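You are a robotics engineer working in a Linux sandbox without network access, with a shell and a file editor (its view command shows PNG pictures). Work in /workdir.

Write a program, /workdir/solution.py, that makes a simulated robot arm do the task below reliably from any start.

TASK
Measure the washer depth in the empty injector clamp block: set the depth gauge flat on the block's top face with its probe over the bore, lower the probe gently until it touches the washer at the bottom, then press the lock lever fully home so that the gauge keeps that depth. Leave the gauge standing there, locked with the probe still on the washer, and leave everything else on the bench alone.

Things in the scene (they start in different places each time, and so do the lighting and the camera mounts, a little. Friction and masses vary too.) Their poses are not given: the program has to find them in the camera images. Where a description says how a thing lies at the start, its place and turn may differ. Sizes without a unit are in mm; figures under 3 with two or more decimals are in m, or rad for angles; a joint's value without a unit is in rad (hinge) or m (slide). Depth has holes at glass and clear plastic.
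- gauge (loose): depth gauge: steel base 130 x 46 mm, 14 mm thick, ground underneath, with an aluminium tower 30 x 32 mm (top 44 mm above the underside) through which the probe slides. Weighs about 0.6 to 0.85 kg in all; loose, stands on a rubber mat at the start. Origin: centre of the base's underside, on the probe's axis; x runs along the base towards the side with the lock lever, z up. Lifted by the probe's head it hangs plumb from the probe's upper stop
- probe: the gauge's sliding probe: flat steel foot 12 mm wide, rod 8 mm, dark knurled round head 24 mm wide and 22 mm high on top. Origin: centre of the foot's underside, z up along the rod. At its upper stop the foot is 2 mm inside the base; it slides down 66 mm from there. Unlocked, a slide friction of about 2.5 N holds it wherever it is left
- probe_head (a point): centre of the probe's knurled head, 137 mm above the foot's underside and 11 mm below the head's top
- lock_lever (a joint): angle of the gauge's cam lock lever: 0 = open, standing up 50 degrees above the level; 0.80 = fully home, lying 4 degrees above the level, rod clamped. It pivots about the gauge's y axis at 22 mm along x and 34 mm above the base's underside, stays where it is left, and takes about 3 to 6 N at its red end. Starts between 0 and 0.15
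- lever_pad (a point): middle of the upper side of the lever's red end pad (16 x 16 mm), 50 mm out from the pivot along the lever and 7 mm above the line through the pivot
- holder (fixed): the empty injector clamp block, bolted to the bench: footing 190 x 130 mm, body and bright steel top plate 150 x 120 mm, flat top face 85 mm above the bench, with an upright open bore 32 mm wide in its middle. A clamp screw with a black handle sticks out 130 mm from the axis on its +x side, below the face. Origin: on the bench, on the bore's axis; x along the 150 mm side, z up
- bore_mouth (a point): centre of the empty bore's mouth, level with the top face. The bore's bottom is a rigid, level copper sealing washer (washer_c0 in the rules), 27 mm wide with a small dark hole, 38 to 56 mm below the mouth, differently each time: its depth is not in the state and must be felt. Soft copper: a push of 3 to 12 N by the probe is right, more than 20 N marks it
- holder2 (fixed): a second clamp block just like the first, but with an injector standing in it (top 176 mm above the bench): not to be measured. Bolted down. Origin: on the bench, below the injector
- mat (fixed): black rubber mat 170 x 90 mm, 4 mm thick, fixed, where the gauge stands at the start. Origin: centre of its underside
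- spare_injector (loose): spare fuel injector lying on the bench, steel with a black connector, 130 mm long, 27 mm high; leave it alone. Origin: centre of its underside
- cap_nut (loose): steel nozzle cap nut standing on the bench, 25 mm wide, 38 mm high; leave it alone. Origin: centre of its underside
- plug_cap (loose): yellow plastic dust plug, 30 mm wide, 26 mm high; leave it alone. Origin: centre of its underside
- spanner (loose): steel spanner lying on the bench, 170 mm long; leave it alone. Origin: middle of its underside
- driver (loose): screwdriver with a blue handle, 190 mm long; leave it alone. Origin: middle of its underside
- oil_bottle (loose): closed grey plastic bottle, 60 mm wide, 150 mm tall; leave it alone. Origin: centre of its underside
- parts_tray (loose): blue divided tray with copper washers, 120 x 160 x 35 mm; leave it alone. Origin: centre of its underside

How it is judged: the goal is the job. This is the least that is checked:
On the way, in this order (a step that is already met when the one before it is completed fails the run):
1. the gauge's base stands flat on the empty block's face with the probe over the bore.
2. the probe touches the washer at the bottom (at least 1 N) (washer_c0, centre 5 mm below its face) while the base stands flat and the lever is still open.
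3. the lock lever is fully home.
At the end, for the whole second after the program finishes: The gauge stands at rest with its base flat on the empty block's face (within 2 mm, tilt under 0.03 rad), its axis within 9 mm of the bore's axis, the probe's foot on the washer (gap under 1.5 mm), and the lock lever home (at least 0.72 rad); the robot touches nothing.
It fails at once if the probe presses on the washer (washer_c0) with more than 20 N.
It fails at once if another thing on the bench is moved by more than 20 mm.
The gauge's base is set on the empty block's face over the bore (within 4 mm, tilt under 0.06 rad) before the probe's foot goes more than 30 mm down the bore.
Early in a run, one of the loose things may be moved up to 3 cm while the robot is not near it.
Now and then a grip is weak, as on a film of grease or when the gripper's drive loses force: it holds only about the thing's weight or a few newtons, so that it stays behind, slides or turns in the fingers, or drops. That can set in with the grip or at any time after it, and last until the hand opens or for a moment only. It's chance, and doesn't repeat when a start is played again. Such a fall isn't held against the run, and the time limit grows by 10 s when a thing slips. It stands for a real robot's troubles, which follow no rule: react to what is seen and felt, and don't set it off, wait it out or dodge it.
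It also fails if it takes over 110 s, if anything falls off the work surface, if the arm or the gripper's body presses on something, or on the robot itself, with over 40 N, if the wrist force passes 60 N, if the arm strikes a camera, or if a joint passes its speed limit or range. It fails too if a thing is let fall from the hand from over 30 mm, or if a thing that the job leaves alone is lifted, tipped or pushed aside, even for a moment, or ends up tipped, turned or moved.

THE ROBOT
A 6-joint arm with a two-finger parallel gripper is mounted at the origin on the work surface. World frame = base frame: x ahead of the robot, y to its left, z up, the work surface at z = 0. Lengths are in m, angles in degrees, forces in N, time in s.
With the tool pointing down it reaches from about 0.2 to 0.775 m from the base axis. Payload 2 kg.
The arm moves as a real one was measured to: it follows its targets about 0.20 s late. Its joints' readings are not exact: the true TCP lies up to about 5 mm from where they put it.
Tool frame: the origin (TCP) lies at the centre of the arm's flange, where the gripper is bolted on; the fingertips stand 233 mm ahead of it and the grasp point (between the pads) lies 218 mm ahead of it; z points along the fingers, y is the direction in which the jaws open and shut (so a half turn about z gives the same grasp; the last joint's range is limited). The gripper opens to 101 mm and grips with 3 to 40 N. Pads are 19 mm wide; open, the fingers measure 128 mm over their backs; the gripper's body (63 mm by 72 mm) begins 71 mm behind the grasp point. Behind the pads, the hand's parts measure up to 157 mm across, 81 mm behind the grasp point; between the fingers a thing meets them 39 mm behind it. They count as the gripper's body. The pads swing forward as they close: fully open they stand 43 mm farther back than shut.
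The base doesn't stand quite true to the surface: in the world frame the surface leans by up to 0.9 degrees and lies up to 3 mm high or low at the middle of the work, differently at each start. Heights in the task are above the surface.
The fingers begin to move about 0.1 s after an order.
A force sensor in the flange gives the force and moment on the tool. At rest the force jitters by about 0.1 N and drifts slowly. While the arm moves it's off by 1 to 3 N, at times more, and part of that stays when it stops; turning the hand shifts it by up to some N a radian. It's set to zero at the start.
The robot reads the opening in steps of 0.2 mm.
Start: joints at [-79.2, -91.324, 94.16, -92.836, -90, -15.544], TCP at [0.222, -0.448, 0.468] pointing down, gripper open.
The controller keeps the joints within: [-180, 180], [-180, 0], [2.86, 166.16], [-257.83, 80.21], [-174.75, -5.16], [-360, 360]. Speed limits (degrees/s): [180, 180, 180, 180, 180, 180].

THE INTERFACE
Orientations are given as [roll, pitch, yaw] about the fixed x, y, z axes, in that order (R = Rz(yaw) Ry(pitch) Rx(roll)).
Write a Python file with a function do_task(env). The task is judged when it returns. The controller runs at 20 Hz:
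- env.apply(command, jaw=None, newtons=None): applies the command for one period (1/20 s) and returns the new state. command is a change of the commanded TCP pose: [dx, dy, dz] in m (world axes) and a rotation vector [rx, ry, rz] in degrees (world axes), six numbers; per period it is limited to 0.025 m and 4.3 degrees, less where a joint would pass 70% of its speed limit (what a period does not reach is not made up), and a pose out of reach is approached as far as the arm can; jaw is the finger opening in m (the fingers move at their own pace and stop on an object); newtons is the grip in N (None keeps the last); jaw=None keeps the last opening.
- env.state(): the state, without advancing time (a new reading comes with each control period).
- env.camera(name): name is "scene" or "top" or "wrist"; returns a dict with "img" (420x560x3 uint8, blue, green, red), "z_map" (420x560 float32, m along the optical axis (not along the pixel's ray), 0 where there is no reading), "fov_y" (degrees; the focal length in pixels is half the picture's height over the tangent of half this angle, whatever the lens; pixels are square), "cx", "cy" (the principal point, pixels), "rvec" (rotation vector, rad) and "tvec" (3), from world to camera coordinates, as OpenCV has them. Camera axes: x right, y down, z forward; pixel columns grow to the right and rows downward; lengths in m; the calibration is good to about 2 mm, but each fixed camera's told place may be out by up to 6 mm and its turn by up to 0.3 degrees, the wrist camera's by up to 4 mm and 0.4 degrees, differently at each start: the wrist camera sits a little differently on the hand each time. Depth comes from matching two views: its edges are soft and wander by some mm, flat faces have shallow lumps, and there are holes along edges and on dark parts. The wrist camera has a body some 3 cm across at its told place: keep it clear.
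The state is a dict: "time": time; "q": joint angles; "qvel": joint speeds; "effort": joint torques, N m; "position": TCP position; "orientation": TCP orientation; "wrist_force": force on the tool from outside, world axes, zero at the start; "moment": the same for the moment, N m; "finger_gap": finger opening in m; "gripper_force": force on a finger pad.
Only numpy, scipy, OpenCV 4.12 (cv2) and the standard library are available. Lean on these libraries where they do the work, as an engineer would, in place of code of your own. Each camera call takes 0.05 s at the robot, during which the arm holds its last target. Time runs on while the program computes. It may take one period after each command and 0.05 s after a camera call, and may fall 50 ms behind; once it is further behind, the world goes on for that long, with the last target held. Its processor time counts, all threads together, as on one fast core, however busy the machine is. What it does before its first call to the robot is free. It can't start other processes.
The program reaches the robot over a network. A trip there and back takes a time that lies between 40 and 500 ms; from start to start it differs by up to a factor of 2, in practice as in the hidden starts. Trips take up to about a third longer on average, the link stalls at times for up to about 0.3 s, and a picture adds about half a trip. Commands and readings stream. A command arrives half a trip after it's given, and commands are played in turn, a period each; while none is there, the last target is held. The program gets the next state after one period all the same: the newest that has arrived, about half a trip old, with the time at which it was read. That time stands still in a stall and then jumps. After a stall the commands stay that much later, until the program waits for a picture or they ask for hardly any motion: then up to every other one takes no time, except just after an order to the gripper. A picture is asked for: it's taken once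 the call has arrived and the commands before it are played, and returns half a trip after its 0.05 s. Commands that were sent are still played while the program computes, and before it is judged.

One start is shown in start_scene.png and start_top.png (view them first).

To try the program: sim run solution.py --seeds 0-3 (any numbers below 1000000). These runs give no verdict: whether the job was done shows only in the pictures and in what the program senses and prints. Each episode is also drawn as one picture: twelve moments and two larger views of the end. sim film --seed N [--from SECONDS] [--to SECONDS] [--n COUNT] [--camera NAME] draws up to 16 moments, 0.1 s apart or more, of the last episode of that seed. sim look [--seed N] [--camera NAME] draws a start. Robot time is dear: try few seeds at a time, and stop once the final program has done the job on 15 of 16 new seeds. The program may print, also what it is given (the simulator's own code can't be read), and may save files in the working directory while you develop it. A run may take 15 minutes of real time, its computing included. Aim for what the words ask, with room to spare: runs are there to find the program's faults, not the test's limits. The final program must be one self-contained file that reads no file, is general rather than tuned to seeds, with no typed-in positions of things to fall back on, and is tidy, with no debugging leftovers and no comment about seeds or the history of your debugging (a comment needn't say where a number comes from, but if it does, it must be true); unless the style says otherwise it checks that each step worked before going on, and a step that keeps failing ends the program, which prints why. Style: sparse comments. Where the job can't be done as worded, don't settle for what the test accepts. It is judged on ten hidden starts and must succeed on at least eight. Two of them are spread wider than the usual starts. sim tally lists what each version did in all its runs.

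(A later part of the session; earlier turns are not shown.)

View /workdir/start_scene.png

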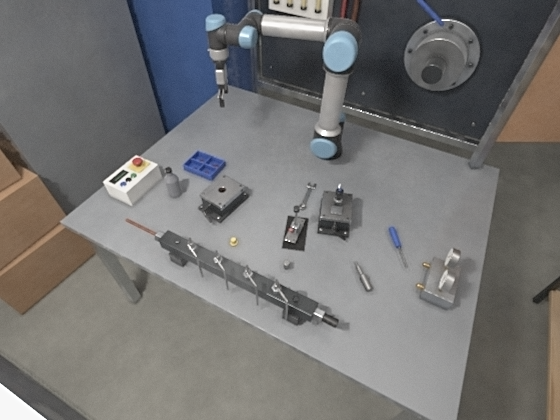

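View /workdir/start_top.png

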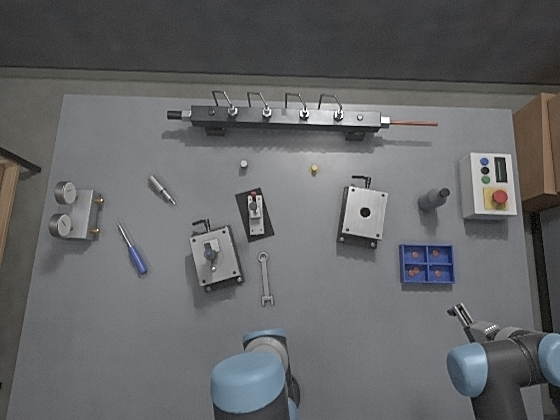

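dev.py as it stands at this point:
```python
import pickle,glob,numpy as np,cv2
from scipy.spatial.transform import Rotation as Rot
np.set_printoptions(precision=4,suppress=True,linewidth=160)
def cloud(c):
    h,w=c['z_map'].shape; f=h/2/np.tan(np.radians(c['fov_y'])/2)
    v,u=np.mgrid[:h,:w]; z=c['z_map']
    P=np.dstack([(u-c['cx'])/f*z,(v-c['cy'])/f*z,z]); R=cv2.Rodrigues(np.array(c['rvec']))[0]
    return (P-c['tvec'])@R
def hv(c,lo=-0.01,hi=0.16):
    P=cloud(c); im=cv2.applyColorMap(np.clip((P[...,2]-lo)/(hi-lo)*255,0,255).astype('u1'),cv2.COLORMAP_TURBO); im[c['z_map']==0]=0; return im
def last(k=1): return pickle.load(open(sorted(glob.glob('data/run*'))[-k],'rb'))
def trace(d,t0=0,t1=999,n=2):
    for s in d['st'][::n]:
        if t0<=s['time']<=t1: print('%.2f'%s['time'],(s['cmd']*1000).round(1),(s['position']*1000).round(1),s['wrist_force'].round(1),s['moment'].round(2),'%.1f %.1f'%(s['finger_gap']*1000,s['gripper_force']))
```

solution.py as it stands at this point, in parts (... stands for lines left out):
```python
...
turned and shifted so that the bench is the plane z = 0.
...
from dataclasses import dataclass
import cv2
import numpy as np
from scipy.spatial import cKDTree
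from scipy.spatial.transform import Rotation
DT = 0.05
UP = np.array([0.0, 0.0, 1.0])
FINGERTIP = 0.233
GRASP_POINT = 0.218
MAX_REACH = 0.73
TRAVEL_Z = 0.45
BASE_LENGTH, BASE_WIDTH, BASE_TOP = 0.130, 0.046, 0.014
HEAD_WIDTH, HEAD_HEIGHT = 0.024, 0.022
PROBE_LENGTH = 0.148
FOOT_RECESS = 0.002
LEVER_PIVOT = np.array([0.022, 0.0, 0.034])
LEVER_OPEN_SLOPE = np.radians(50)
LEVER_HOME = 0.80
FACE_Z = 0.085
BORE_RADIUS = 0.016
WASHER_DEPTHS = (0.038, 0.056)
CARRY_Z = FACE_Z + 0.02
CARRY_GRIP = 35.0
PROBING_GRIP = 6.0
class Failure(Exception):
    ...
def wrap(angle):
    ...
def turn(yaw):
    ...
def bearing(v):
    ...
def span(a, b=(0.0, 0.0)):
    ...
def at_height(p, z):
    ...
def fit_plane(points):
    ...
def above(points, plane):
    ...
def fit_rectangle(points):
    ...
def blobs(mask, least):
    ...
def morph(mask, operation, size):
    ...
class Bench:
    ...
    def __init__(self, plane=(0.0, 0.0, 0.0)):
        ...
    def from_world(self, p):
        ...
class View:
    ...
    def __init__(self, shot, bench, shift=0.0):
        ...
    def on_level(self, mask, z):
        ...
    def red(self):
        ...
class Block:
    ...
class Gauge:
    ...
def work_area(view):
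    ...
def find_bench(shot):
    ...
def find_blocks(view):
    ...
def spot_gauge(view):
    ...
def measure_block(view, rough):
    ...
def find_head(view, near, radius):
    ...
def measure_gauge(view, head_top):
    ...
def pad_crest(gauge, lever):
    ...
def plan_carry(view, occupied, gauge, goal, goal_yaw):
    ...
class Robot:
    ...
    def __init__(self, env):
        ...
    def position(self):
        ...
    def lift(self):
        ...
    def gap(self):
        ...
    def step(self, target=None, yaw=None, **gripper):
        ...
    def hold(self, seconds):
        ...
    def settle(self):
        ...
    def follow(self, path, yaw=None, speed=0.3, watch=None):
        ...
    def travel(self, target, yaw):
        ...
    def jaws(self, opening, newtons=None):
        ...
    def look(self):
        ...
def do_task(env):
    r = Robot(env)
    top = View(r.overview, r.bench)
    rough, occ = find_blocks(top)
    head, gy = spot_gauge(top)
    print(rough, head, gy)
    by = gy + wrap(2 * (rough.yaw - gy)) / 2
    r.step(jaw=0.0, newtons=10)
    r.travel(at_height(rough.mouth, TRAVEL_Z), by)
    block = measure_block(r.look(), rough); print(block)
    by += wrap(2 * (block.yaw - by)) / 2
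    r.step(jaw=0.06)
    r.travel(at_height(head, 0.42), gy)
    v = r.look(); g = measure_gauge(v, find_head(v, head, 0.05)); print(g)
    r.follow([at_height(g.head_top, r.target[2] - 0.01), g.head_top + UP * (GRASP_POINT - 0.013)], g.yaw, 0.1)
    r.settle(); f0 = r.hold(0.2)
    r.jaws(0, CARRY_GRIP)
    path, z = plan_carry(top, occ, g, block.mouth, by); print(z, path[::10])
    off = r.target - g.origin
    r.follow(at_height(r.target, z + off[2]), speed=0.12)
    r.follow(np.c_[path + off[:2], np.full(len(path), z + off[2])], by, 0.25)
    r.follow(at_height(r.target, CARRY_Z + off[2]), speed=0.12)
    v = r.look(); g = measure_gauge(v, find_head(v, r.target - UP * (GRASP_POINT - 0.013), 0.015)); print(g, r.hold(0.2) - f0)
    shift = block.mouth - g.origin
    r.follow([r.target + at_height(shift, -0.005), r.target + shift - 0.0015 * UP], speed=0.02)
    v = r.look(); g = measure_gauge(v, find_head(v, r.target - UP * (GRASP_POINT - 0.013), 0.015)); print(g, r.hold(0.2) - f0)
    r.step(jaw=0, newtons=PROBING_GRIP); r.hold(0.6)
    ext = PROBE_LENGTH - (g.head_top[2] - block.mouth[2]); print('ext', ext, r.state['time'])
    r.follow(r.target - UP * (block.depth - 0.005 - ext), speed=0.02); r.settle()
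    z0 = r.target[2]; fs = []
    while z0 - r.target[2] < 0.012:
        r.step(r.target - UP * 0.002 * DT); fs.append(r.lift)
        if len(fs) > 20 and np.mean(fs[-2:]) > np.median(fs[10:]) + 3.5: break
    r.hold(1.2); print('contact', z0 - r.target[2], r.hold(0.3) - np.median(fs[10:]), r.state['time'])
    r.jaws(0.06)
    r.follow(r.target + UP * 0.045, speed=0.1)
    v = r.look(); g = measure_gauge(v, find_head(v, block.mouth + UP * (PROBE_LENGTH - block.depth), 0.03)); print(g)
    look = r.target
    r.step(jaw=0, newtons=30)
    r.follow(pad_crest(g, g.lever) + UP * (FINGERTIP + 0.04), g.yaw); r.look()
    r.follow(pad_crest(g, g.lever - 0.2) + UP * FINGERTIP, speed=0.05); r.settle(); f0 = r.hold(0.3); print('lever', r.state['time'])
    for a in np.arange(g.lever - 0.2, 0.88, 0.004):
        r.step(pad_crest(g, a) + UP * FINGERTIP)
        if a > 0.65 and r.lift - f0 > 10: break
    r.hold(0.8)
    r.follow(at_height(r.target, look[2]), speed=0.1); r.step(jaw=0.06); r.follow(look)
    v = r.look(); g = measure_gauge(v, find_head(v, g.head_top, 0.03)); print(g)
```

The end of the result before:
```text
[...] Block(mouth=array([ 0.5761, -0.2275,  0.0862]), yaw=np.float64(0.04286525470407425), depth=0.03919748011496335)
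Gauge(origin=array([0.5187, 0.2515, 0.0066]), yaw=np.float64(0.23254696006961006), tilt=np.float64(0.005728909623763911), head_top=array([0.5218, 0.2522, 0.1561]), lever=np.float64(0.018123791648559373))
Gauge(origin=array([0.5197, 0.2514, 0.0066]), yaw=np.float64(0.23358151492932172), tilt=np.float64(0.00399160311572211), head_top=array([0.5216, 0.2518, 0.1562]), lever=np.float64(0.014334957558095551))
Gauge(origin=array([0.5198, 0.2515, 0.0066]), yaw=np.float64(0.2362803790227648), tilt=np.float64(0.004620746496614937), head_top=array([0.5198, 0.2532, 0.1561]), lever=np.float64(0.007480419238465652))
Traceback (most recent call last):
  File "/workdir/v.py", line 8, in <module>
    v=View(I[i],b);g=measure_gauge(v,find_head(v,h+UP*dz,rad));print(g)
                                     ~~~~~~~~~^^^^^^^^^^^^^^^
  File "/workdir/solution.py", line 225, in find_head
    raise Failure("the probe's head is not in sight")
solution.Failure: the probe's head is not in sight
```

```bash
cd /workdir; sed -i 's/find_head(v, r.target - UP \* (GRASP_POINT - 0.013), 0.015)/r.target - UP * (GRASP_POINT - 0.013)/' solution.py
sed -i 's/ext = PROBE_LENGTH - (g.head_top\[2\] - block.mouth\[2\])/ext = 0.0/' solution.py
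cat solution.py hook.py > t.py; sim run t.py --seeds 3; python3 -c "
from dev import *
d=last();I=[c for c in d['im'] if c['name']=='wrist']
ims=[c['img'] for c in I]+[I[0]['img']*0]*8
cv2.imwrite('a.png',np.vstack([np.hstack(ims[:4]),np.hstack(ims[4:8])]))
trace(d,20,99,3)"
```

View /workdir/a.png

```text
seed 3: ran (55.44 s, 0.07 s of it while the program computed)
  peaks (forces smoothed over 0.04 s; joint_speed as a share of its limit): {'wrist_N': 14.5, 'joint_speed': 0.29}
  printed:
    Block(mouth=array([ 0.57438843, -0.22753336,  0.085     ]), yaw=np.float64(0.029824066935146464), depth=0.0) [0.51657111 0.25179003 0.15153068] 0.20249476568471436
    Block(mouth=array([ 0.5760024, -0.2281574,  0.0862297]), yaw=np.float64(0.036057241239558155), depth=0.039288261560912564)
    Gauge(origin=array([0.51953281, 0.25226907, 0.00669458]), yaw=np.float64(0.20856596011225992), tilt=np.float64(0.009853376148983425), head_top=array([0.52149599, 0.25215946, 0.1562716 ]), lever=np.float64(0.022717914428293295))
    0.10500000000000001 [[ 0.51953281  0.25226907]
     [ 0.37845578  0.19845366]
     [ 0.30315706  0.09687591]
     [ 0.29033721 -0.02439357]
     [ 0.33669679 -0.13728415]
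     [ 0.43893637 -0.21372519]]
    Gauge(origin=array([ 0.57498016, -0.22789519,  0.10375392]), yaw=np.float64(0.06042384195561661), tilt=np.float64(0.009722990750101579), head_top=array([ 0.57796558, -0.22826701,  0.25457702]), lever=np.float64(0.033859167541772095)) -6.954197172502428
    Gauge(origin=array([ 0.57664398, -0.22848372,  0.08637214]), yaw=np.float64(0.06829345384847624), tilt=np.float64(0.008128711029962083), head_top=array([ 0.57898782, -0.22852922,  0.2355528 ]), lever=np.float64(0.02954243538601964)) 1.7072360567838125
    ext 0.0 20.8667
    contact 0.007499999999999174 12.436147238416524 29.45
    Gauge(origin=array([ 0.57595773, -0.22841779,  0.0863094 ]), yaw=np.float64(0.05286385582899219), tilt=np.float64(0.0062174968222793595), head_top=array([ 0.57921189, -0.22826839,  0.19513989]), lever=np.float64(0.02633427275751643))
    lever 36.5167
    Gauge(origin=array([ 0.57643695, -0.22798426,  0.08631588]), yaw=np.float64(0.03907243061385381), tilt=np.float64(0.007552536282041235), head_top=array([ 0.57886838, -0.2282857 ,  0.19515977]), lever=np.float64(0.8126514126935612))
    data/run_17992143176.pkl
seed 3 drawn, picture: /workdir/pics/film_6_3.png
1 run
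20.12 [ 572.8 -229.1  438.4] [ 572.7 -229.   438.5] [-2.4  1.1  1.3] [0.35 0.43 0.01] 22.4 32.9
20.25 [ 572.8 -229.1  438.4] [ 572.7 -229.   438.5] [-2.4  1.1  1.3] [0.35 0.43 0.  ] 22.4 32.9
20.45 [ 572.8 -229.1  438.4] [ 572.7 -229.   438.5] [-2.7  0.7  1.4] [ 0.35  0.43 -0.  ] 22.4 32.9
20.57 [ 572.8 -229.1  438.4] [ 572.7 -229.   438.5] [-2.5  0.9  1.4] [0.35 0.43 0.01] 22.4 32.9
20.74 [ 572.8 -229.1  438.4] [ 572.7 -229.   438.4] [-2.4  0.9  0.4] [0.26 0.25 0.01] 23.5 9.5
20.82 [ 572.8 -229.1  438.4] [ 572.7 -229.   438.4] [-2.1  1.1  0.8] [0.26 0.26 0.01] 23.5 9.5
21.04 [ 572.8 -229.1  438.3] [ 572.7 -229.   438.4] [-2.1  1.1  0.3] [0.26 0.27 0.02] 23.5 9.5
21.20 [ 572.8 -229.1  437.7] [ 572.7 -229.   438.4] [-1.9  1.   0.4] [0.26 0.26 0.01] 23.5 9.5
21.32 [ 572.8 -229.1  436.6] [ 572.7 -229.   438.4] [-2.1  0.9  0.3] [ 0.26  0.26 -0.  ] 23.5 9.5
21.51 [ 572.8 -229.1  435. ] [ 572.7 -229.   438.4] [-2.3  1.1  1.4] [ 0.31  0.35 -0.01] 23.5 9.5
21.66 [ 572.8 -229.1  433. ] [ 572.7 -229.   438.1] [-2.7  0.9  1.5] [0.32 0.37 0.01] 23.5 9.5
21.80 [ 572.9 -229.1  430.7] [ 572.7 -229.   437.3] [-2.3  0.9  1.4] [0.33 0.38 0.01] 23.5 9.5
21.95 [ 572.9 -229.1  428.1] [ 572.8 -229.   436.1] [-2.5  1.1  1.7] [0.33 0.37 0.02] 23.5 9.6
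22.10 [ 572.9 -229.1  425.2] [ 572.8 -229.   434.4] [-2.5  1.2  1.3] [0.34 0.37 0.02] 23.5 9.6
22.25 [ 573.  -229.1  422.3] [ 572.8 -229.   432.3] [-2.5  1.5  1.3] [0.36 0.37 0.01] 23.5 9.6
22.39 [ 573.  -229.1  419.3] [ 572.8 -229.   430. ] [-2.6  1.5  1.3] [0.37 0.37 0.01] 23.5 9.6
22.55 [ 573.1 -229.1  416.3] [ 572.9 -229.   427.1] [-2.   0.9  1.5] [0.37 0.37 0.01] 23.5 9.6
22.69 [ 573.1 -229.1  413.6] [ 572.9 -229.   424.4] [-2.3  1.2  2. ] [0.37 0.36 0.01] 23.5 9.6
22.85 [ 573.1 -229.1  411. ] [ 573.  -229.   421.3] [-1.9  1.6  1.4] [0.4  0.36 0.01] 23.5 9.6
22.98 [ 573.2 -229.1  408.8] [ 573.  -229.   418.7] [-1.7  1.5  1.4] [0.4  0.35 0.  ] 23.5 9.6
23.13 [ 573.2 -229.1  406.9] [ 573.1 -229.   415.8] [-2.3  1.5  1.3] [0.42 0.35 0.02] 23.5 9.6
23.31 [ 573.2 -229.1  405.5] [ 573.1 -229.   412.7] [-1.6  1.5  1.4] [0.43 0.34 0.01] 23.5 9.6
23.42 [ 573.2 -229.1  404.6] [ 573.1 -229.   410.9] [-2.   1.2  1.1] [ 0.43  0.34 -0.  ] 23.5 9.6
23.59 [ 573.2 -229.1  404.1] [ 573.2 -229.   408.4] [-2.1  1.6  0.9] [ 0.43  0.33 -0.  ] 23.5 9.6
23.73 [ 573.2 -229.1  404.1] [ 573.2 -229.   406.8] [-2.   1.9  1.7] [0.46 0.32 0.01] 23.5 9.6
23.84 [ 573.2 -229.1  404.1] [ 573.2 -229.   405.8] [-2.4  2.1  1.6] [0.46 0.32 0.01] 23.5 9.6
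24.02 [ 573.2 -229.1  404.1] [ 573.2 -228.9  404.7] [-1.8  1.8  1.5] [0.44 0.31 0.  ] 23.5 9.6
24.17 [ 573.2 -229.1  404.1] [ 573.2 -228.9  404.3] [-1.9  1.3  1.2] [0.45 0.32 0.01] 23.5 9.6
24.31 [ 573.2 -229.1  403.8] [ 573.2 -228.9  404.2] [-2.2  1.5  1.2] [0.46 0.33 0.  ] 23.5 9.6
24.50 [ 573.2 -229.1  403.5] [ 573.2 -228.9  404.2] [-2.3  1.9  1.4] [0.46 0.33 0.01] 23.5 9.6
24.65 [ 573.3 -229.1  403.2] [ 573.2 -228.9  404.1] [-2.   1.9  1.4] [0.46 0.33 0.02] 23.5 9.6
24.76 [ 573.3 -229.1  402.9] [ 573.2 -228.9  404. ] [-2.5  1.5  1.5] [0.46 0.33 0.01] 23.5 9.6
24.94 [ 573.3 -229.1  402.6] [ 573.2 -228.9  403.6] [-2.1  1.8  1.1] [0.46 0.32 0.  ] 23.5 9.6
25.08 [ 573.3 -229.1  402.3] [ 573.2 -228.9  403.3] [-2.3  2.   1.3] [0.47 0.32 0.01] 23.5 9.6
25.25 [ 573.3 -229.1  402. ] [ 573.2 -228.9  403. ] [-1.8  2.2  1.3] [0.47 0.32 0.01] 23.5 9.6
25.40 [ 573.3 -229.1  401.7] [ 573.2 -228.9  402.7] [-2.3  1.9  1.3] [0.47 0.32 0.01] 23.5 9.6
25.52 [ 573.3 -229.1  401.4] [ 573.2 -228.9  402.5] [-2.   1.7  1.3] [0.46 0.32 0.01] 23.5 9.6
25.70 [ 573.3 -229.1  401.1] [ 573.2 -228.9  402.1] [-2.3  1.5  1.3] [0.46 0.32 0.01] 23.5 9.6
25.79 [ 573.3 -229.1  400.8] [ 573.3 -228.9  402. ] [-2.2  1.8  1.7] [0.47 0.33 0.  ] 23.5 9.5
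26.01 [ 573.3 -229.1  400.5] [ 573.3 -228.9  401.5] [-2.1  1.7  0.9] [0.46 0.31 0.01] 23.5 9.5
26.15 [ 573.3 -229.1  400.2] [ 573.3 -228.9  401.2] [-1.9  2.1  1.2] [0.47 0.32 0.01] 23.5 9.6
26.30 [ 573.3 -229.1  399.9] [ 573.3 -228.9  401. ] [-2.2  2.   1.1] [0.47 0.32 0.02] 23.5 9.5
26.43 [ 573.3 -229.   399.6] [ 573.3 -228.9  400.7] [-2.1  1.7  1.3] [0.47 0.32 0.  ] 23.5 9.6
26.52 [ 573.3 -229.   399.3] [ 573.3 -228.9  400.5] [-2.3  1.8  1.1] [0.48 0.31 0.01] 23.5 9.6
26.75 [ 573.3 -229.   399. ] [ 573.3 -228.9  400.1] [-1.9  1.8  1.4] [ 0.47  0.32 -0.  ] 23.5 9.6
26.90 [ 573.3 -229.   398.7] [ 573.3 -228.9  399.8] [-2.4  1.7  1.2] [0.47 0.31 0.01] 23.5 9.6
27.05 [ 573.3 -229.   398.4] [ 573.3 -228.9  399.5] [-1.9  1.7  1.4] [0.47 0.32 0.02] 23.5 9.6
27.20 [ 573.3 -229.   398.1] [ 573.3 -228.9  399.2] [-2.3  1.5  1. ] [0.48 0.31 0.  ] 23.5 9.5
27.32 [ 573.3 -229.   397.8] [ 573.3 -228.9  398.9] [-2.2  1.5  1.3] [ 0.47  0.32 -0.01] 23.5 9.6
27.48 [ 573.3 -229.   397.5] [ 573.3 -228.9  398.6] [-2.1  1.5  1.2] [0.47 0.31 0.01] 23.5 9.6
27.64 [ 573.3 -229.   397.2] [ 573.3 -228.9  398.3] [-2.4  1.6  1.2] [0.48 0.32 0.  ] 23.5 9.6
27.76 [ 573.3 -229.   396.9] [ 573.3 -228.9  398.2] [-2.5  1.2  3.3] [0.5  0.46 0.01] 23.5 9.3
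27.94 [ 573.3 -229.   396.6] [ 573.3 -228.9  398.1] [-3.4  1.5  6.3] [0.56 0.67 0.  ] 23.5 8.9
28.07 [ 573.3 -229.   396.6] [ 573.3 -228.9  398.1] [-3.7  1.5  8.7] [0.61 0.82 0.  ] 23.5 8.6
28.23 [ 573.3 -229.   396.6] [ 573.2 -228.9  398. ] [-4.4  1.4 10.9] [0.65 1.01 0.02] 23.5 8.2
28.37 [ 573.3 -229.   396.6] [ 573.2 -228.9  397.9] [-5.   1.8 13. ] [0.64 1.13 0.01] 23.5 8.0
28.54 [ 573.3 -229.   396.6] [ 573.2 -228.9  397.9] [-4.6  1.5 13.4] [0.61 1.17 0.01] 23.5 7.8
28.68 [ 573.3 -229.   396.6] [ 573.2 -228.9  397.9] [-4.9  1.6 13.7] [ 0.62  1.19 -0.  ] 23.5 7.8
28.82 [ 573.3 -229.   396.6] [ 573.2 -228.9  397.9] [-5.   1.8 13.6] [0.63 1.2  0.01] 23.5 7.8
28.99 [ 573.3 -229.   396.6] [ 573.2 -228.9  397.9] [-5.1  1.9 13.7] [0.63 1.19 0.  ] 23.5 7.8
29.15 [ 573.3 -229.   396.6] [ 573.2 -228.9  397.9] [-4.9  1.6 13.6] [0.62 1.2  0.01] 23.5 7.8
29.22 [ 573.3 -229.   396.6] [ 573.2 -228.9  397.9] [-4.9  1.6 13.8] [0.62 1.21 0.  ] 23.5 7.8
29.45 [ 573.3 -229.   396.6] [ 573.2 -228.9  397.9] [-4.8  1.7 13.6] [0.63 1.19 0.02] 23.5 7.8
29.61 [ 573.3 -229.   396.6] [ 573.2 -228.9  397.9] [-4.9  1.7 13.7] [0.62 1.2  0.01] 23.5 7.8
29.73 [ 573.3 -229.   396.6] [ 573.2 -228.9  397.9] [-5.1  1.8 13.8] [0.63 1.2  0.01] 23.5 7.8
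29.91 [ 573.3 -229.   396.6] [ 573.3 -229.   397. ] [-0.4 -0.2  0.2] [ 0.    0.04 -0.  ] 31.8 0.0
30.04 [ 573.3 -229.   396.6] [ 573.3 -229.   396.6] [-0.8  0.   0.3] [-0.01  0.03  0.  ] 48.6 0.0
30.20 [ 573.3 -229.   396.6] [ 573.3 -229.   396.6] [-1.  -0.1  0. ] [-0.01  0.02  0.  ] 60.0 0.0
30.36 [ 573.3 -229.   397.1] [ 573.3 -229.   396.6] [-1.  -0.   0.1] [-0.01  0.03  0.  ] 60.0 0.0
30.51 [ 573.2 -229.1  404.1] [ 573.3 -229.   396.6] [-1.1  0.1  0.3] [-0.01  0.03  0.01] 60.0 0.0
30.65 [ 573.1 -229.1  416.8] [ 573.3 -229.   396.6] [-1.   0.1  0.3] [-0.01  0.03  0.01] 60.0 0.0
30.74 [ 572.9 -229.1  430.4] [ 573.3 -229.   397. ] [-0.9  0.1 -0.1] [-0.    0.02 -0.01] 60.0 0.0
30.95 [ 572.7 -229.1  439.7] [ 573.3 -229.1  404. ] [-1.2  0.4 -0.6] [-0.01  0.04  0.01] 60.0 0.0
31.04 [ 572.7 -229.1  441.6] [ 573.2 -229.1  409.7] [-0.8 -0.2 -0.6] [-0.    0.04 -0.  ] 60.0 0.0
31.23 [ 572.7 -229.1  441.6] [ 573.  -229.1  425.2] [-1.7  0.4 -0.5] [ 0.    0.04 -0.  ] 60.0 0.0
31.32 [ 572.7 -229.1  441.6] [ 572.9 -229.1  432. ] [-0.6 -0.5 -0.4] [-0.01  0.04 -0.01] 60.0 0.0
31.51 [ 572.7 -229.1  441.6] [ 572.8 -229.1  439.6] [-1.   0.5 -0.6] [0.   0.04 0.02] 60.0 0.0
31.68 [ 572.7 -229.1  441.6] [ 572.7 -229.1  441.2] [-1.1  0.3 -0.7] [-0.02  0.03 -0.  ] 60.0 0.0
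31.83 [ 572.7 -229.1  441.6] [ 572.7 -229.1  441.5] [-1.   0.  -0.8] [ 0.    0.05 -0.  ] 60.0 0.0
32.54 [ 576.7 -228.9  441.4] [ 572.7 -229.1  441.6] [-1.2  0.  -0.7] [-0.01  0.04  0.  ] 60.0 0.0
32.67 [ 594.5 -227.8  440.3] [ 572.7 -229.1  441.6] [-1.1 -0.  -0.7] [-0.01  0.03 -0.  ] 60.0 0.0
32.83 [ 614.8 -226.7  439. ] [ 572.7 -229.1  441.6] [-1.4  0.2 -0.9] [-0.    0.05  0.  ] 57.9 0.0
32.95 [ 623.5 -226.1  438.5] [ 574.4 -229.   441.6] [-1.8 -0.5 -0.4] [-0.01  0.11 -0.  ] 43.4 0.0
33.16 [ 623.5 -226.1  438.5] [ 590.6 -228.2  440.7] [-2.2 -0.6 -1.1] [-0.01  0.09  0.01] 16.8 0.0
33.31 [ 623.5 -226.1  438.5] [ 608.  -227.2  439.6] [-1.5 -0.7  0.2] [ 0.   -0.01 -0.01] 0.2 0.0
33.46 [ 623.5 -226.1  438.5] [ 619.  -226.5  438.8] [-1.1 -0.1 -0.4] [ 0.   -0.02 -0.  ] -0.0 0.0
33.62 [ 623.5 -226.1  438.5] [ 622.6 -226.2  438.4] [-1.5  0.4 -0.5] [-0.01  0.03  0.  ] -0.0 0.0
33.74 [ 623.5 -226.1  438.5] [ 623.2 -226.2  438.4] [-1.5  0.6 -0.2] [-0.    0.04  0.  ] -0.0 0.0
34.39 [ 623.5 -226.1  438.3] [ 623.5 -226.1  438.4] [-1.8  0.1 -0.1] [0.01 0.04 0.01] -0.0 0.0
34.54 [ 622.8 -226.2  435.9] [ 623.5 -226.1  438.5] [-1.5  0.4 -0.4] [-0.01  0.06  0.  ] -0.0 0.0
34.73 [ 621.5 -226.2  431.1] [ 623.5 -226.1  438.4] [-1.9  0.3 -0.7] [ 0.    0.04 -0.01] -0.0 0.0
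34.85 [ 619.8 -226.3  424.6] [ 623.5 -226.2  438.2] [-1.6  0.2 -0.3] [-0.01  0.04 -0.01] -0.0 0.0
34.97 [ 617.9 -226.4  417.6] [ 623.2 -226.2  437.2] [-1.2  0.4  0. ] [-0.01  0.04 -0.01] -0.0 0.0
35.17 [ 616.1 -226.5  411.1] [ 621.9 -226.2  432.4] [-1.5 -0.3 -0. ] [-0.    0.04 -0.  ] -0.0 0.0
35.29 [ 614.8 -226.6  406.2] [ 620.6 -226.3  427.6] [-1.4  0.3  0.7] [0.   0.03 0.  ] -0.0 0.0
35.46 [ 614.2 -226.6  403.9] [ 618.7 -226.4  420.7] [-1.4  0.5 -0.2] [-0.01  0.03  0.01] -0.0 0.0
35.60 [ 614.1 -226.6  403.7] [ 617.1 -226.5  414.6] [-1.4 -0.1  0. ] [-0.01  0.03 -0.01] -0.0 0.0
35.76 [ 614.1 -226.6  403.7] [ 615.6 -226.6  408.9] [-1. -0.  0.] [-0.01  0.03 -0.  ] -0.0 0.0
35.92 [ 614.1 -226.6  403.7] [ 614.6 -226.6  405.3] [-1.3  0.6 -0. ] [0.   0.04 0.  ] -0.0 0.0
36.07 [ 614.1 -226.6  403.7] [ 614.3 -226.6  404.1] [-1.1  0.2  0.1] [-0.02  0.03  0.01] -0.0 0.0
36.17 [ 614.1 -226.6  403.7] [ 614.2 -226.6  403.9] [-1.5  0.3 -0.1] [-0.    0.03  0.  ] -0.0 0.0
36.37 [ 614.1 -226.6  403.7] [ 614.1 -226.6  403.7] [-1.4  0.3 -0. ] [-0.01  0.03  0.01] -0.0 0.0
36.47 [ 614.1 -226.6  403.7] [ 614.1 -226.6  403.7] [-1.4 -0.2 -0.1] [-0.    0.04 -0.  ] -0.0 0.0
36.66 [ 614.3 -226.6  403.6] [ 614.1 -226.6  403.7] [-1.7  0.3  0.1] [-0.    0.03  0.  ] -0.0 0.0
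36.78 [ 615.  -226.6  403.4] [ 614.1 -226.6  403.7] [-1.4  0.1  0.1] [-0.01  0.03  0.  ] -0.0 0.0
36.95 [ 615.6 -226.5  403.1] [ 614.1 -226.6  403.7] [-1.3  0.3 -0.2] [-0.    0.04  0.  ] -0.0 0.0
36.95 [ 616.2 -226.5  402.8] [ 614.1 -226.6  403.7] [-1.3  0.3 -0.2] [-0.    0.04  0.  ] -0.0 0.0
37.24 [ 616.8 -226.5  402.5] [ 614.7 -226.6  403.5] [-1.3  0.6  0.2] [0.   0.03 0.  ] -0.0 0.0
37.36 [ 617.4 -226.4  402.3] [ 615.  -226.6  403.3] [-0.8  0.1  0.5] [-0.01  0.05 -0.  ] -0.0 0.0
37.54 [ 618.  -226.4  402. ] [ 615.5 -226.5  403.1] [-1.1  0.2  0.3] [-0.01  0.03  0.  ] -0.0 0.0
37.73 [ 618.6 -226.4  401.6] [ 616.2 -226.5  402.8] [-1.6  0.1 -0. ] [-0.01  0.04 -0.01] -0.0 0.0
37.83 [ 619.2 -226.3  401.3] [ 616.7 -226.5  402.6] [-1.3  0.4 -0. ] [0.   0.04 0.  ] -0.0 0.0
37.94 [ 619.8 -226.3  401. ] [ 617.1 -226.5  402.4] [-1.6  0.2 -0.2] [-0.01  0.04  0.  ] -0.0 0.0
38.11 [ 620.4 -226.3  400.7] [ 617.8 -226.4  402.1] [-1.6  0.1 -0.2] [-0.    0.04  0.  ] -0.0 0.0
38.28 [ 621.  -226.3  400.4] [ 618.5 -226.4  401.7] [-1.6 -0.5 -0.1] [-0.01  0.04 -0.01] -0.0 0.0
38.45 [ 621.6 -226.2  400. ] [ 619.2 -226.3  401.4] [-1.6  0.  -0. ] [ 0.    0.04 -0.  ] -0.0 0.0
38.61 [ 622.2 -226.2  399.7] [ 619.8 -226.3  401. ] [-1.5 -0.3 -0.1] [-0.    0.05 -0.01] -0.0 0.0
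38.77 [ 622.8 -226.2  399.3] [ 620.4 -226.3  400.7] [-1.7  0.   0. ] [-0.    0.03 -0.  ] -0.0 0.0
38.88 [ 623.3 -226.1  398.9] [ 620.9 -226.3  400.4] [-1.6 -0.2  0.2] [-0.01  0.04 -0.01] -0.0 0.0
39.07 [ 623.9 -226.1  398.6] [ 621.6 -226.2  400. ] [-1.6  0.1  0.4] [-0.01  0.03 -0.  ] -0.0 0.0
39.21 [ 624.5 -226.1  398.2] [ 622.1 -226.2  399.7] [-1.3  0.2  0.5] [-0.01  0.04 -0.01] -0.0 0.0
39.36 [ 625.  -226.   397.8] [ 622.7 -226.2  399.3] [-1.3  0.4  0.2] [-0.    0.03  0.01] -0.0 0.0
39.52 [ 625.6 -226.   397.4] [ 623.3 -226.1  399. ] [-2.8  0.3  1. ] [0.01 0.43 0.01] 0.0 0.6
39.62 [ 626.1 -226.   397. ] [ 623.7 -226.1  398.7] [-3.   0.4  1.8] [0.03 0.51 0.01] 0.0 0.7
39.78 [ 626.7 -226.   396.6] [ 624.3 -226.1  398.4] [-2.9  0.1  1.6] [0.01 0.53 0.  ] 0.0 0.7
39.88 [ 627.2 -225.9  396.2] [ 624.6 -226.1  398.1] [-3.4  0.1  1.5] [ 0.03  0.53 -0.01] 0.0 0.7
40.12 [ 627.7 -225.9  395.8] [ 625.5 -226.   397.5] [-3.3 -0.2  1.2] [ 0.03  0.52 -0.  ] 0.0 0.7
40.19 [ 628.3 -225.9  395.4] [ 625.8 -226.   397.3] [-3.6  0.1  1.6] [ 0.02  0.51 -0.01] 0.0 0.7
40.37 [ 628.8 -225.8  395. ] [ 626.4 -226.   396.9] [-3.5  0.1  1.3] [ 0.02  0.51 -0.01] 0.0 0.7
40.55 [ 629.3 -225.8  394.5] [ 627.1 -225.9  396.4] [-3.5 -0.2  1.1] [ 0.01  0.5  -0.  ] 0.0 0.7
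40.71 [ 629.8 -225.8  394.1] [ 627.6 -225.9  396. ] [-3.3  0.1  1.5] [ 0.    0.46 -0.  ] 0.0 0.8
40.84 [ 630.3 -225.8  393.6] [ 628.1 -225.9  395.6] [-2.8  0.4  2. ] [ 0.02  0.45 -0.  ] 0.0 0.8
41.02 [ 630.8 -225.7  393.2] [ 628.7 -225.9  395.1] [-2.7  0.2  1.7] [-0.    0.45  0.01] 0.0 0.8
41.16 [ 631.3 -225.7  392.7] [ 629.2 -225.8  394.7] [-2.7 -0.2  1.7] [-0.    0.44  0.01] 0.0 0.8
41.31 [ 631.8 -225.7  392.3] [ 629.7 -225.8  394.2] [-2.5  0.1  1.7] [0.   0.44 0.01] 0.0 0.8
41.44 [ 632.3 -225.7  391.8] [ 630.2 -225.8  393.8] [-2.6 -0.1  1.6] [-0.01  0.42 -0.  ] 0.0 0.8
41.61 [ 632.8 -225.6  391.3] [ 630.8 -225.7  393.3] [-2.4  0.2  1.6] [ 0.    0.41 -0.  ] 0.0 0.8
41.76 [ 633.3 -225.6  390.8] [ 631.2 -225.7  392.9] [-2.9 -0.2  1.7] [-0.    0.41 -0.  ] 0.0 0.8
41.87 [ 633.7 -225.6  390.3] [ 631.6 -225.7  392.6] [-2.4 -0.   2.1] [-0.01  0.4  -0.  ] 0.0 0.9
42.04 [ 634.2 -225.5  389.9] [ 632.2 -225.7  392. ] [-2.5 -0.1  1.9] [-0.    0.39 -0.01] 0.0 0.9
42.21 [ 634.7 -225.5  389.4] [ 632.7 -225.6  391.5] [-2.9 -0.1  1.6] [-0.01  0.38 -0.01] 0.0 0.9
42.35 [ 635.1 -225.5  388.8] [ 633.2 -225.6  391. ] [-2.7  0.3  1.5] [-0.01  0.39  0.01] 0.0 0.9
42.51 [ 635.6 -225.5  388.3] [ 633.7 -225.6  390.5] [-2.4 -0.2  1.5] [-0.02  0.37  0.01] 0.0 0.9
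42.67 [ 636.  -225.5  387.8] [ 634.1 -225.6  390. ] [-2.5  0.3  2.2] [-0.01  0.35 -0.  ] 0.0 0.9
42.81 [ 636.4 -225.4  387.3] [ 634.6 -225.5  389.5] [-2.2  0.1  1.6] [-0.02  0.34 -0.  ] 0.0 0.9
42.94 [ 636.9 -225.4  386.8] [ 635.  -225.5  389.1] [-2.7  0.2  1.8] [-0.02  0.34 -0.01] 0.0 0.9
43.10 [ 637.3 -225.4  386.2] [ 635.5 -225.5  388.6] [-2.3  0.2  1.3] [-0.02  0.32 -0.  ] 0.0 0.9
43.21 [ 637.7 -225.4  385.7] [ 635.8 -225.5  388.2] [-2.3  0.1  2.2] [-0.03  0.32 -0.  ] 0.0 0.9
43.42 [ 638.1 -225.3  385.2] [ 636.4 -225.4  387.5] [-2.4  0.1  2. ] [-0.02  0.3  -0.  ] 0.0 0.9
43.54 [ 638.5 -225.3  384.6] [ 636.7 -225.4  387.1] [-2.2  0.3  2.3] [-0.03  0.29  0.  ] 0.0 0.9
43.73 [ 638.9 -225.3  384.1] [ 637.3 -225.4  386.4] [-2.7  0.3  2.2] [-0.03  0.28 -0.  ] 0.0 1.0
43.87 [ 639.3 -225.3  383.5] [ 637.6 -225.4  385.9] [-2.5  0.1  2.1] [-0.03  0.27  0.01] 0.0 1.0
44.02 [ 639.7 -225.3  383. ] [ 638.1 -225.4  385.4] [-2.3  0.2  2. ] [-0.04  0.25 -0.01] 0.0 1.0
44.16 [ 640.  -225.2  382.4] [ 638.4 -225.3  384.9] [-2.4  0.3  2. ] [-0.03  0.24  0.  ] 0.0 1.0
44.27 [ 640.4 -225.2  381.8] [ 638.7 -225.3  384.5] [-1.9  0.1  2. ] [-0.03  0.23  0.  ] 0.0 1.0
44.47 [ 640.8 -225.2  381.3] [ 639.2 -225.3  383.7] [-2.3  0.1  2.2] [-0.03  0.21 -0.  ] 0.0 1.0
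44.57 [ 641.1 -225.2  380.7] [ 639.5 -225.3  383.4] [-2.4  0.4  2.1] [-0.03  0.2  -0.01] 0.0 1.0
44.76 [ 641.5 -225.2  380.1] [ 640.  -225.2  382.6] [-1.7  0.   2. ] [-0.03  0.18 -0.  ] 0.0 1.0
44.87 [ 641.8 -225.1  379.5] [ 640.3 -225.2  382.3] [-1.9 -0.1  2. ] [-0.03  0.16  0.  ] 0.0 1.0
45.07 [ 642.1 -225.1  378.9] [ 640.7 -225.2  381.5] [-2.1 -0.2  2.2] [-0.03  0.15  0.  ] 0.0 1.0
45.17 [ 642.5 -225.1  378.3] [ 641.  -225.2  381.1] [-1.8 -0.2  2. ] [-0.04  0.13 -0.01] 0.0 1.1
45.34 [ 642.8 -225.1  377.7] [ 641.4 -225.2  380.4] [-2.2  0.2  2.1] [-0.05  0.13  0.  ] 0.0 1.1
45.51 [ 643.1 -225.1  377.1] [ 641.8 -225.1  379.8] [-1.9  0.5  2.2] [-0.04  0.07  0.01] 0.0 1.1
45.64 [ 643.4 -225.1  376.5] [ 642.1 -225.1  379.3] [-2.   0.1  2. ] [-0.03  0.06 -0.01] 0.0 1.1
45.82 [ 643.7 -225.   375.9] [ 642.5 -225.1  378.6] [-1.5  0.1  2.6] [-0.04  0.03 -0.  ] 0.0 1.1
45.97 [ 644.  -225.   375.3] [ 642.8 -225.1  378. ] [-1.5  0.1  2.1] [-0.04  0.01  0.  ] 0.0 1.1
46.04 [ 644.3 -225.   374.7] [ 642.9 -225.1  377.7] [-1.3 -0.   2.5] [-0.05  0.   -0.  ] 0.0 1.1
46.25 [ 644.5 -225.   374.1] [ 643.4 -225.1  376.9] [-1.7  0.2  2.3] [-0.04 -0.03 -0.01] 0.0 1.1
46.42 [ 644.8 -225.   373.5] [ 643.7 -225.   376.2] [-0.9 -0.1  2.6] [-0.03 -0.07  0.  ] 0.0 1.2
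46.53 [ 645.1 -225.   372.8] [ 643.9 -225.   375.7] [-0.9  0.1  2.4] [-0.04 -0.06 -0.01] 0.0 1.2
46.67 [ 645.3 -225.   372.2] [ 644.2 -225.   375.2] [-0.8 -0.1  2.5] [-0.04 -0.1  -0.  ] 0.0 1.2
46.85 [ 645.6 -224.9  371.6] [ 644.5 -225.   374.5] [-0.7 -0.3  2.5] [-0.04 -0.11 -0.  ] 0.0 1.2
47.00 [ 645.8 -224.9  370.9] [ 644.8 -225.   373.8] [-0.8  0.4  2.7] [-0.04 -0.14 -0.  ] 0.0 1.2
47.16 [ 646.  -224.9  370.3] [ 645.1 -225.   373.2] [-0.6  0.1  2.4] [-0.04 -0.16 -0.  ] 0.0 1.2
47.30 [ 646.3 -224.9  369.7] [ 645.3 -224.9  372.6] [-0.8 -0.2  2.3] [-0.03 -0.19  0.  ] 0.0 1.2
47.47 [ 646.5 -224.9  369. ] [ 645.6 -224.9  371.9] [-0.6  0.1  2.4] [-0.03 -0.21  0.  ] 0.0 1.2
47.62 [ 646.7 -224.9  368.4] [ 645.8 -224.9  371.3] [-0.7 -0.2  2.5] [-0.02 -0.24 -0.01] 0.0 1.3
47.72 [ 646.9 -224.9  367.7] [ 646.  -224.9  370.9] [-0.3  0.3  3. ] [-0.05 -0.26 -0.01] 0.0 1.3
47.88 [ 647.1 -224.9  367.1] [ 646.2 -224.9  370.2] [-0.3  0.2  2.4] [-0.02 -0.28 -0.01] 0.0 1.3
48.05 [ 647.3 -224.8  366.4] [ 646.5 -224.9  369.5] [-0.6  0.   2.6] [-0.04 -0.32 -0.01] 0.0 1.3
48.21 [ 647.4 -224.8  365.8] [ 646.7 -224.9  368.8] [0.3 0.2 2.6] [-0.03 -0.36  0.01] 0.0 1.3
48.37 [ 647.6 -224.8  365.1] [ 646.9 -224.8  368.1] [0.2 0.3 2.6] [-0.03 -0.39 -0.01] 0.0 1.3
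48.51 [ 647.8 -224.8  364.5] [ 647.1 -224.8  367.5] [-0.1  0.4  2.8] [-0.03 -0.41  0.  ] 0.0 1.3
48.62 [ 647.9 -224.8  363.8] [ 647.3 -224.8  367. ] [-0.   0.4  3.1] [-0.03 -0.45  0.01] 0.0 1.3
48.80 [ 648.1 -224.8  363.1] [ 647.5 -224.8  366.3] [0.1 0.4 2.9] [-0.01 -0.48 -0.01] 0.0 1.3
48.88 [ 648.2 -224.8  362.5] [ 647.6 -224.8  365.9] [0.1 0.6 3. ] [-0.02 -0.5  -0.02] 0.0 1.3
49.10 [ 648.3 -224.8  361.8] [ 647.8 -224.8  365. ] [ 0.3 -0.2  2.7] [-0.02 -0.56 -0.01] 0.0 1.3
49.25 [ 648.4 -224.8  361.1] [ 648.  -224.8  364.3] [ 0.7 -0.2  3. ] [-0.01 -0.59 -0.01] 0.0 1.3
49.38 [ 648.5 -224.8  360.5] [ 648.1 -224.8  363.8] [ 0.5 -0.   3.2] [-0.02 -0.58 -0.  ] 0.0 1.3
49.55 [ 648.7 -224.8  359.8] [ 648.2 -224.7  363. ] [0.7 0.2 3. ] [ 0.01 -0.57 -0.01] 0.0 1.3
49.70 [ 648.7 -224.8  359.1] [ 648.4 -224.7  362.3] [0.5 0.2 3. ] [-0.   -0.63 -0.  ] 0.0 1.3
49.83 [ 648.8 -224.8  358.9] [ 648.5 -224.7  361.8] [ 0.9 -0.1  3.1] [ 0.01 -0.61 -0.  ] 0.0 1.3
49.99 [ 648.8 -224.8  358.9] [ 648.6 -224.7  361.2] [-0.3  0.5  5.8] [ 0.14 -0.21 -0.01] 0.0 2.9
50.16 [ 648.8 -224.8  358.9] [ 648.6 -224.7  360.8] [-2.4  1.  10.1] [0.31 0.4  0.02] 0.0 4.9
50.27 [ 648.8 -224.8  358.9] [ 648.7 -224.7  360.6] [-3.7  1.3 12.8] [0.45 0.79 0.01] 0.0 6.2
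50.43 [ 648.8 -224.8  358.9] [ 648.7 -224.7  360.4] [-4.4  1.4 13.9] [ 0.43  0.93 -0.  ] 0.0 6.8
50.61 [ 648.8 -224.8  359.2] [ 648.7 -224.7  360.4] [-4.4  1.5 14.1] [0.45 0.99 0.01] 0.0 7.0
50.77 [ 648.7 -224.8  363.4] [ 648.7 -224.7  360.4] [-4.4  1.6 14.2] [0.46 0.99 0.  ] 0.0 7.0
50.90 [ 648.6 -224.8  372. ] [ 648.7 -224.7  360.4] [-4.4  1.5 14.2] [0.46 0.99 0.01] 0.0 7.0
51.07 [ 648.4 -224.8  384.2] [ 648.7 -224.7  360.6] [-3.1  1.1 10.2] [ 0.33  0.61 -0.  ] 0.0 4.9
51.19 [ 648.2 -224.8  398.4] [ 648.7 -224.7  361.8] [-1.7 -0.  -0.3] [-0.    0.05  0.  ] -0.0 0.0
51.33 [ 648.  -224.8  412.8] [ 648.7 -224.8  366.9] [-1.1 -0.2 -0.3] [0.   0.03 0.  ] -0.0 0.0
51.50 [ 647.8 -224.8  425.8] [ 648.6 -224.8  377.9] [-0.6  0.5 -1.2] [-0.01  0.03 -0.01] -0.0 0.0
51.64 [ 647.7 -224.9  435.8] [ 648.4 -224.8  390. ] [-1.7  0.3 -1.4] [-0.    0.04 -0.01] -0.0 0.0
51.77 [ 647.6 -224.9  441.5] [ 648.3 -224.9  401.7] [-0.6  0.4 -0.5] [ 0.    0.03 -0.  ] -0.0 0.0
51.94 [ 647.6 -224.9  442.7] [ 648.1 -224.9  417.6] [-1.  -0.3  0.1] [-0.01  0.03  0.01] -0.0 0.0
52.11 [ 638.2 -225.4  442.5] [ 647.8 -224.9  430.3] [-1.6  0.2 -0.5] [ 0.    0.04 -0.01] -0.0 0.0
52.27 [ 614.7 -226.7  442.2] [ 647.7 -224.9  438.3] [-1.2  0.2 -0.3] [-0.01  0.05 -0.  ] -0.0 0.0
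52.42 [ 588.9 -228.2  441.8] [ 647.3 -224.9  441.6] [-1.4  0.5 -0.3] [-0. -0. -0.] 8.1 0.0
52.56 [ 573.8 -229.   441.6] [ 642.7 -225.2  442.2] [-0.7  1.2 -0. ] [ 0.   -0.06 -0.01] 26.2 0.0
52.70 [ 572.7 -229.1  441.6] [ 628.1 -226.1  442.3] [0.2 0.1 0.4] [ 0.01 -0.03 -0.  ] 44.2 0.0
52.87 [ 572.7 -229.1  441.6] [ 602.7 -227.7  442.3] [-0.9 -0.2 -0.1] [-0.01  0.07  0.  ] 60.0 0.0
53.02 [ 572.7 -229.1  441.6] [ 583.5 -228.7  442.1] [-0.6  0.8 -0.8] [-0.01  0.14  0.  ] 60.0 0.0
53.16 [ 572.7 -229.1  441.6] [ 575.7 -229.   441.9] [-1.1  0.1 -0. ] [ 0.    0.08 -0.  ] 60.0 0.0
53.32 [ 572.7 -229.1  441.6] [ 573.3 -229.1  441.7] [-0.8  0.7  0.1] [-0.    0.04  0.  ] 60.0 0.0
53.44 [ 572.7 -229.1  441.6] [ 572.9 -229.1  441.6] [-0.7  0.3 -0.1] [ 0.    0.03 -0.01] 60.0 0.0
```

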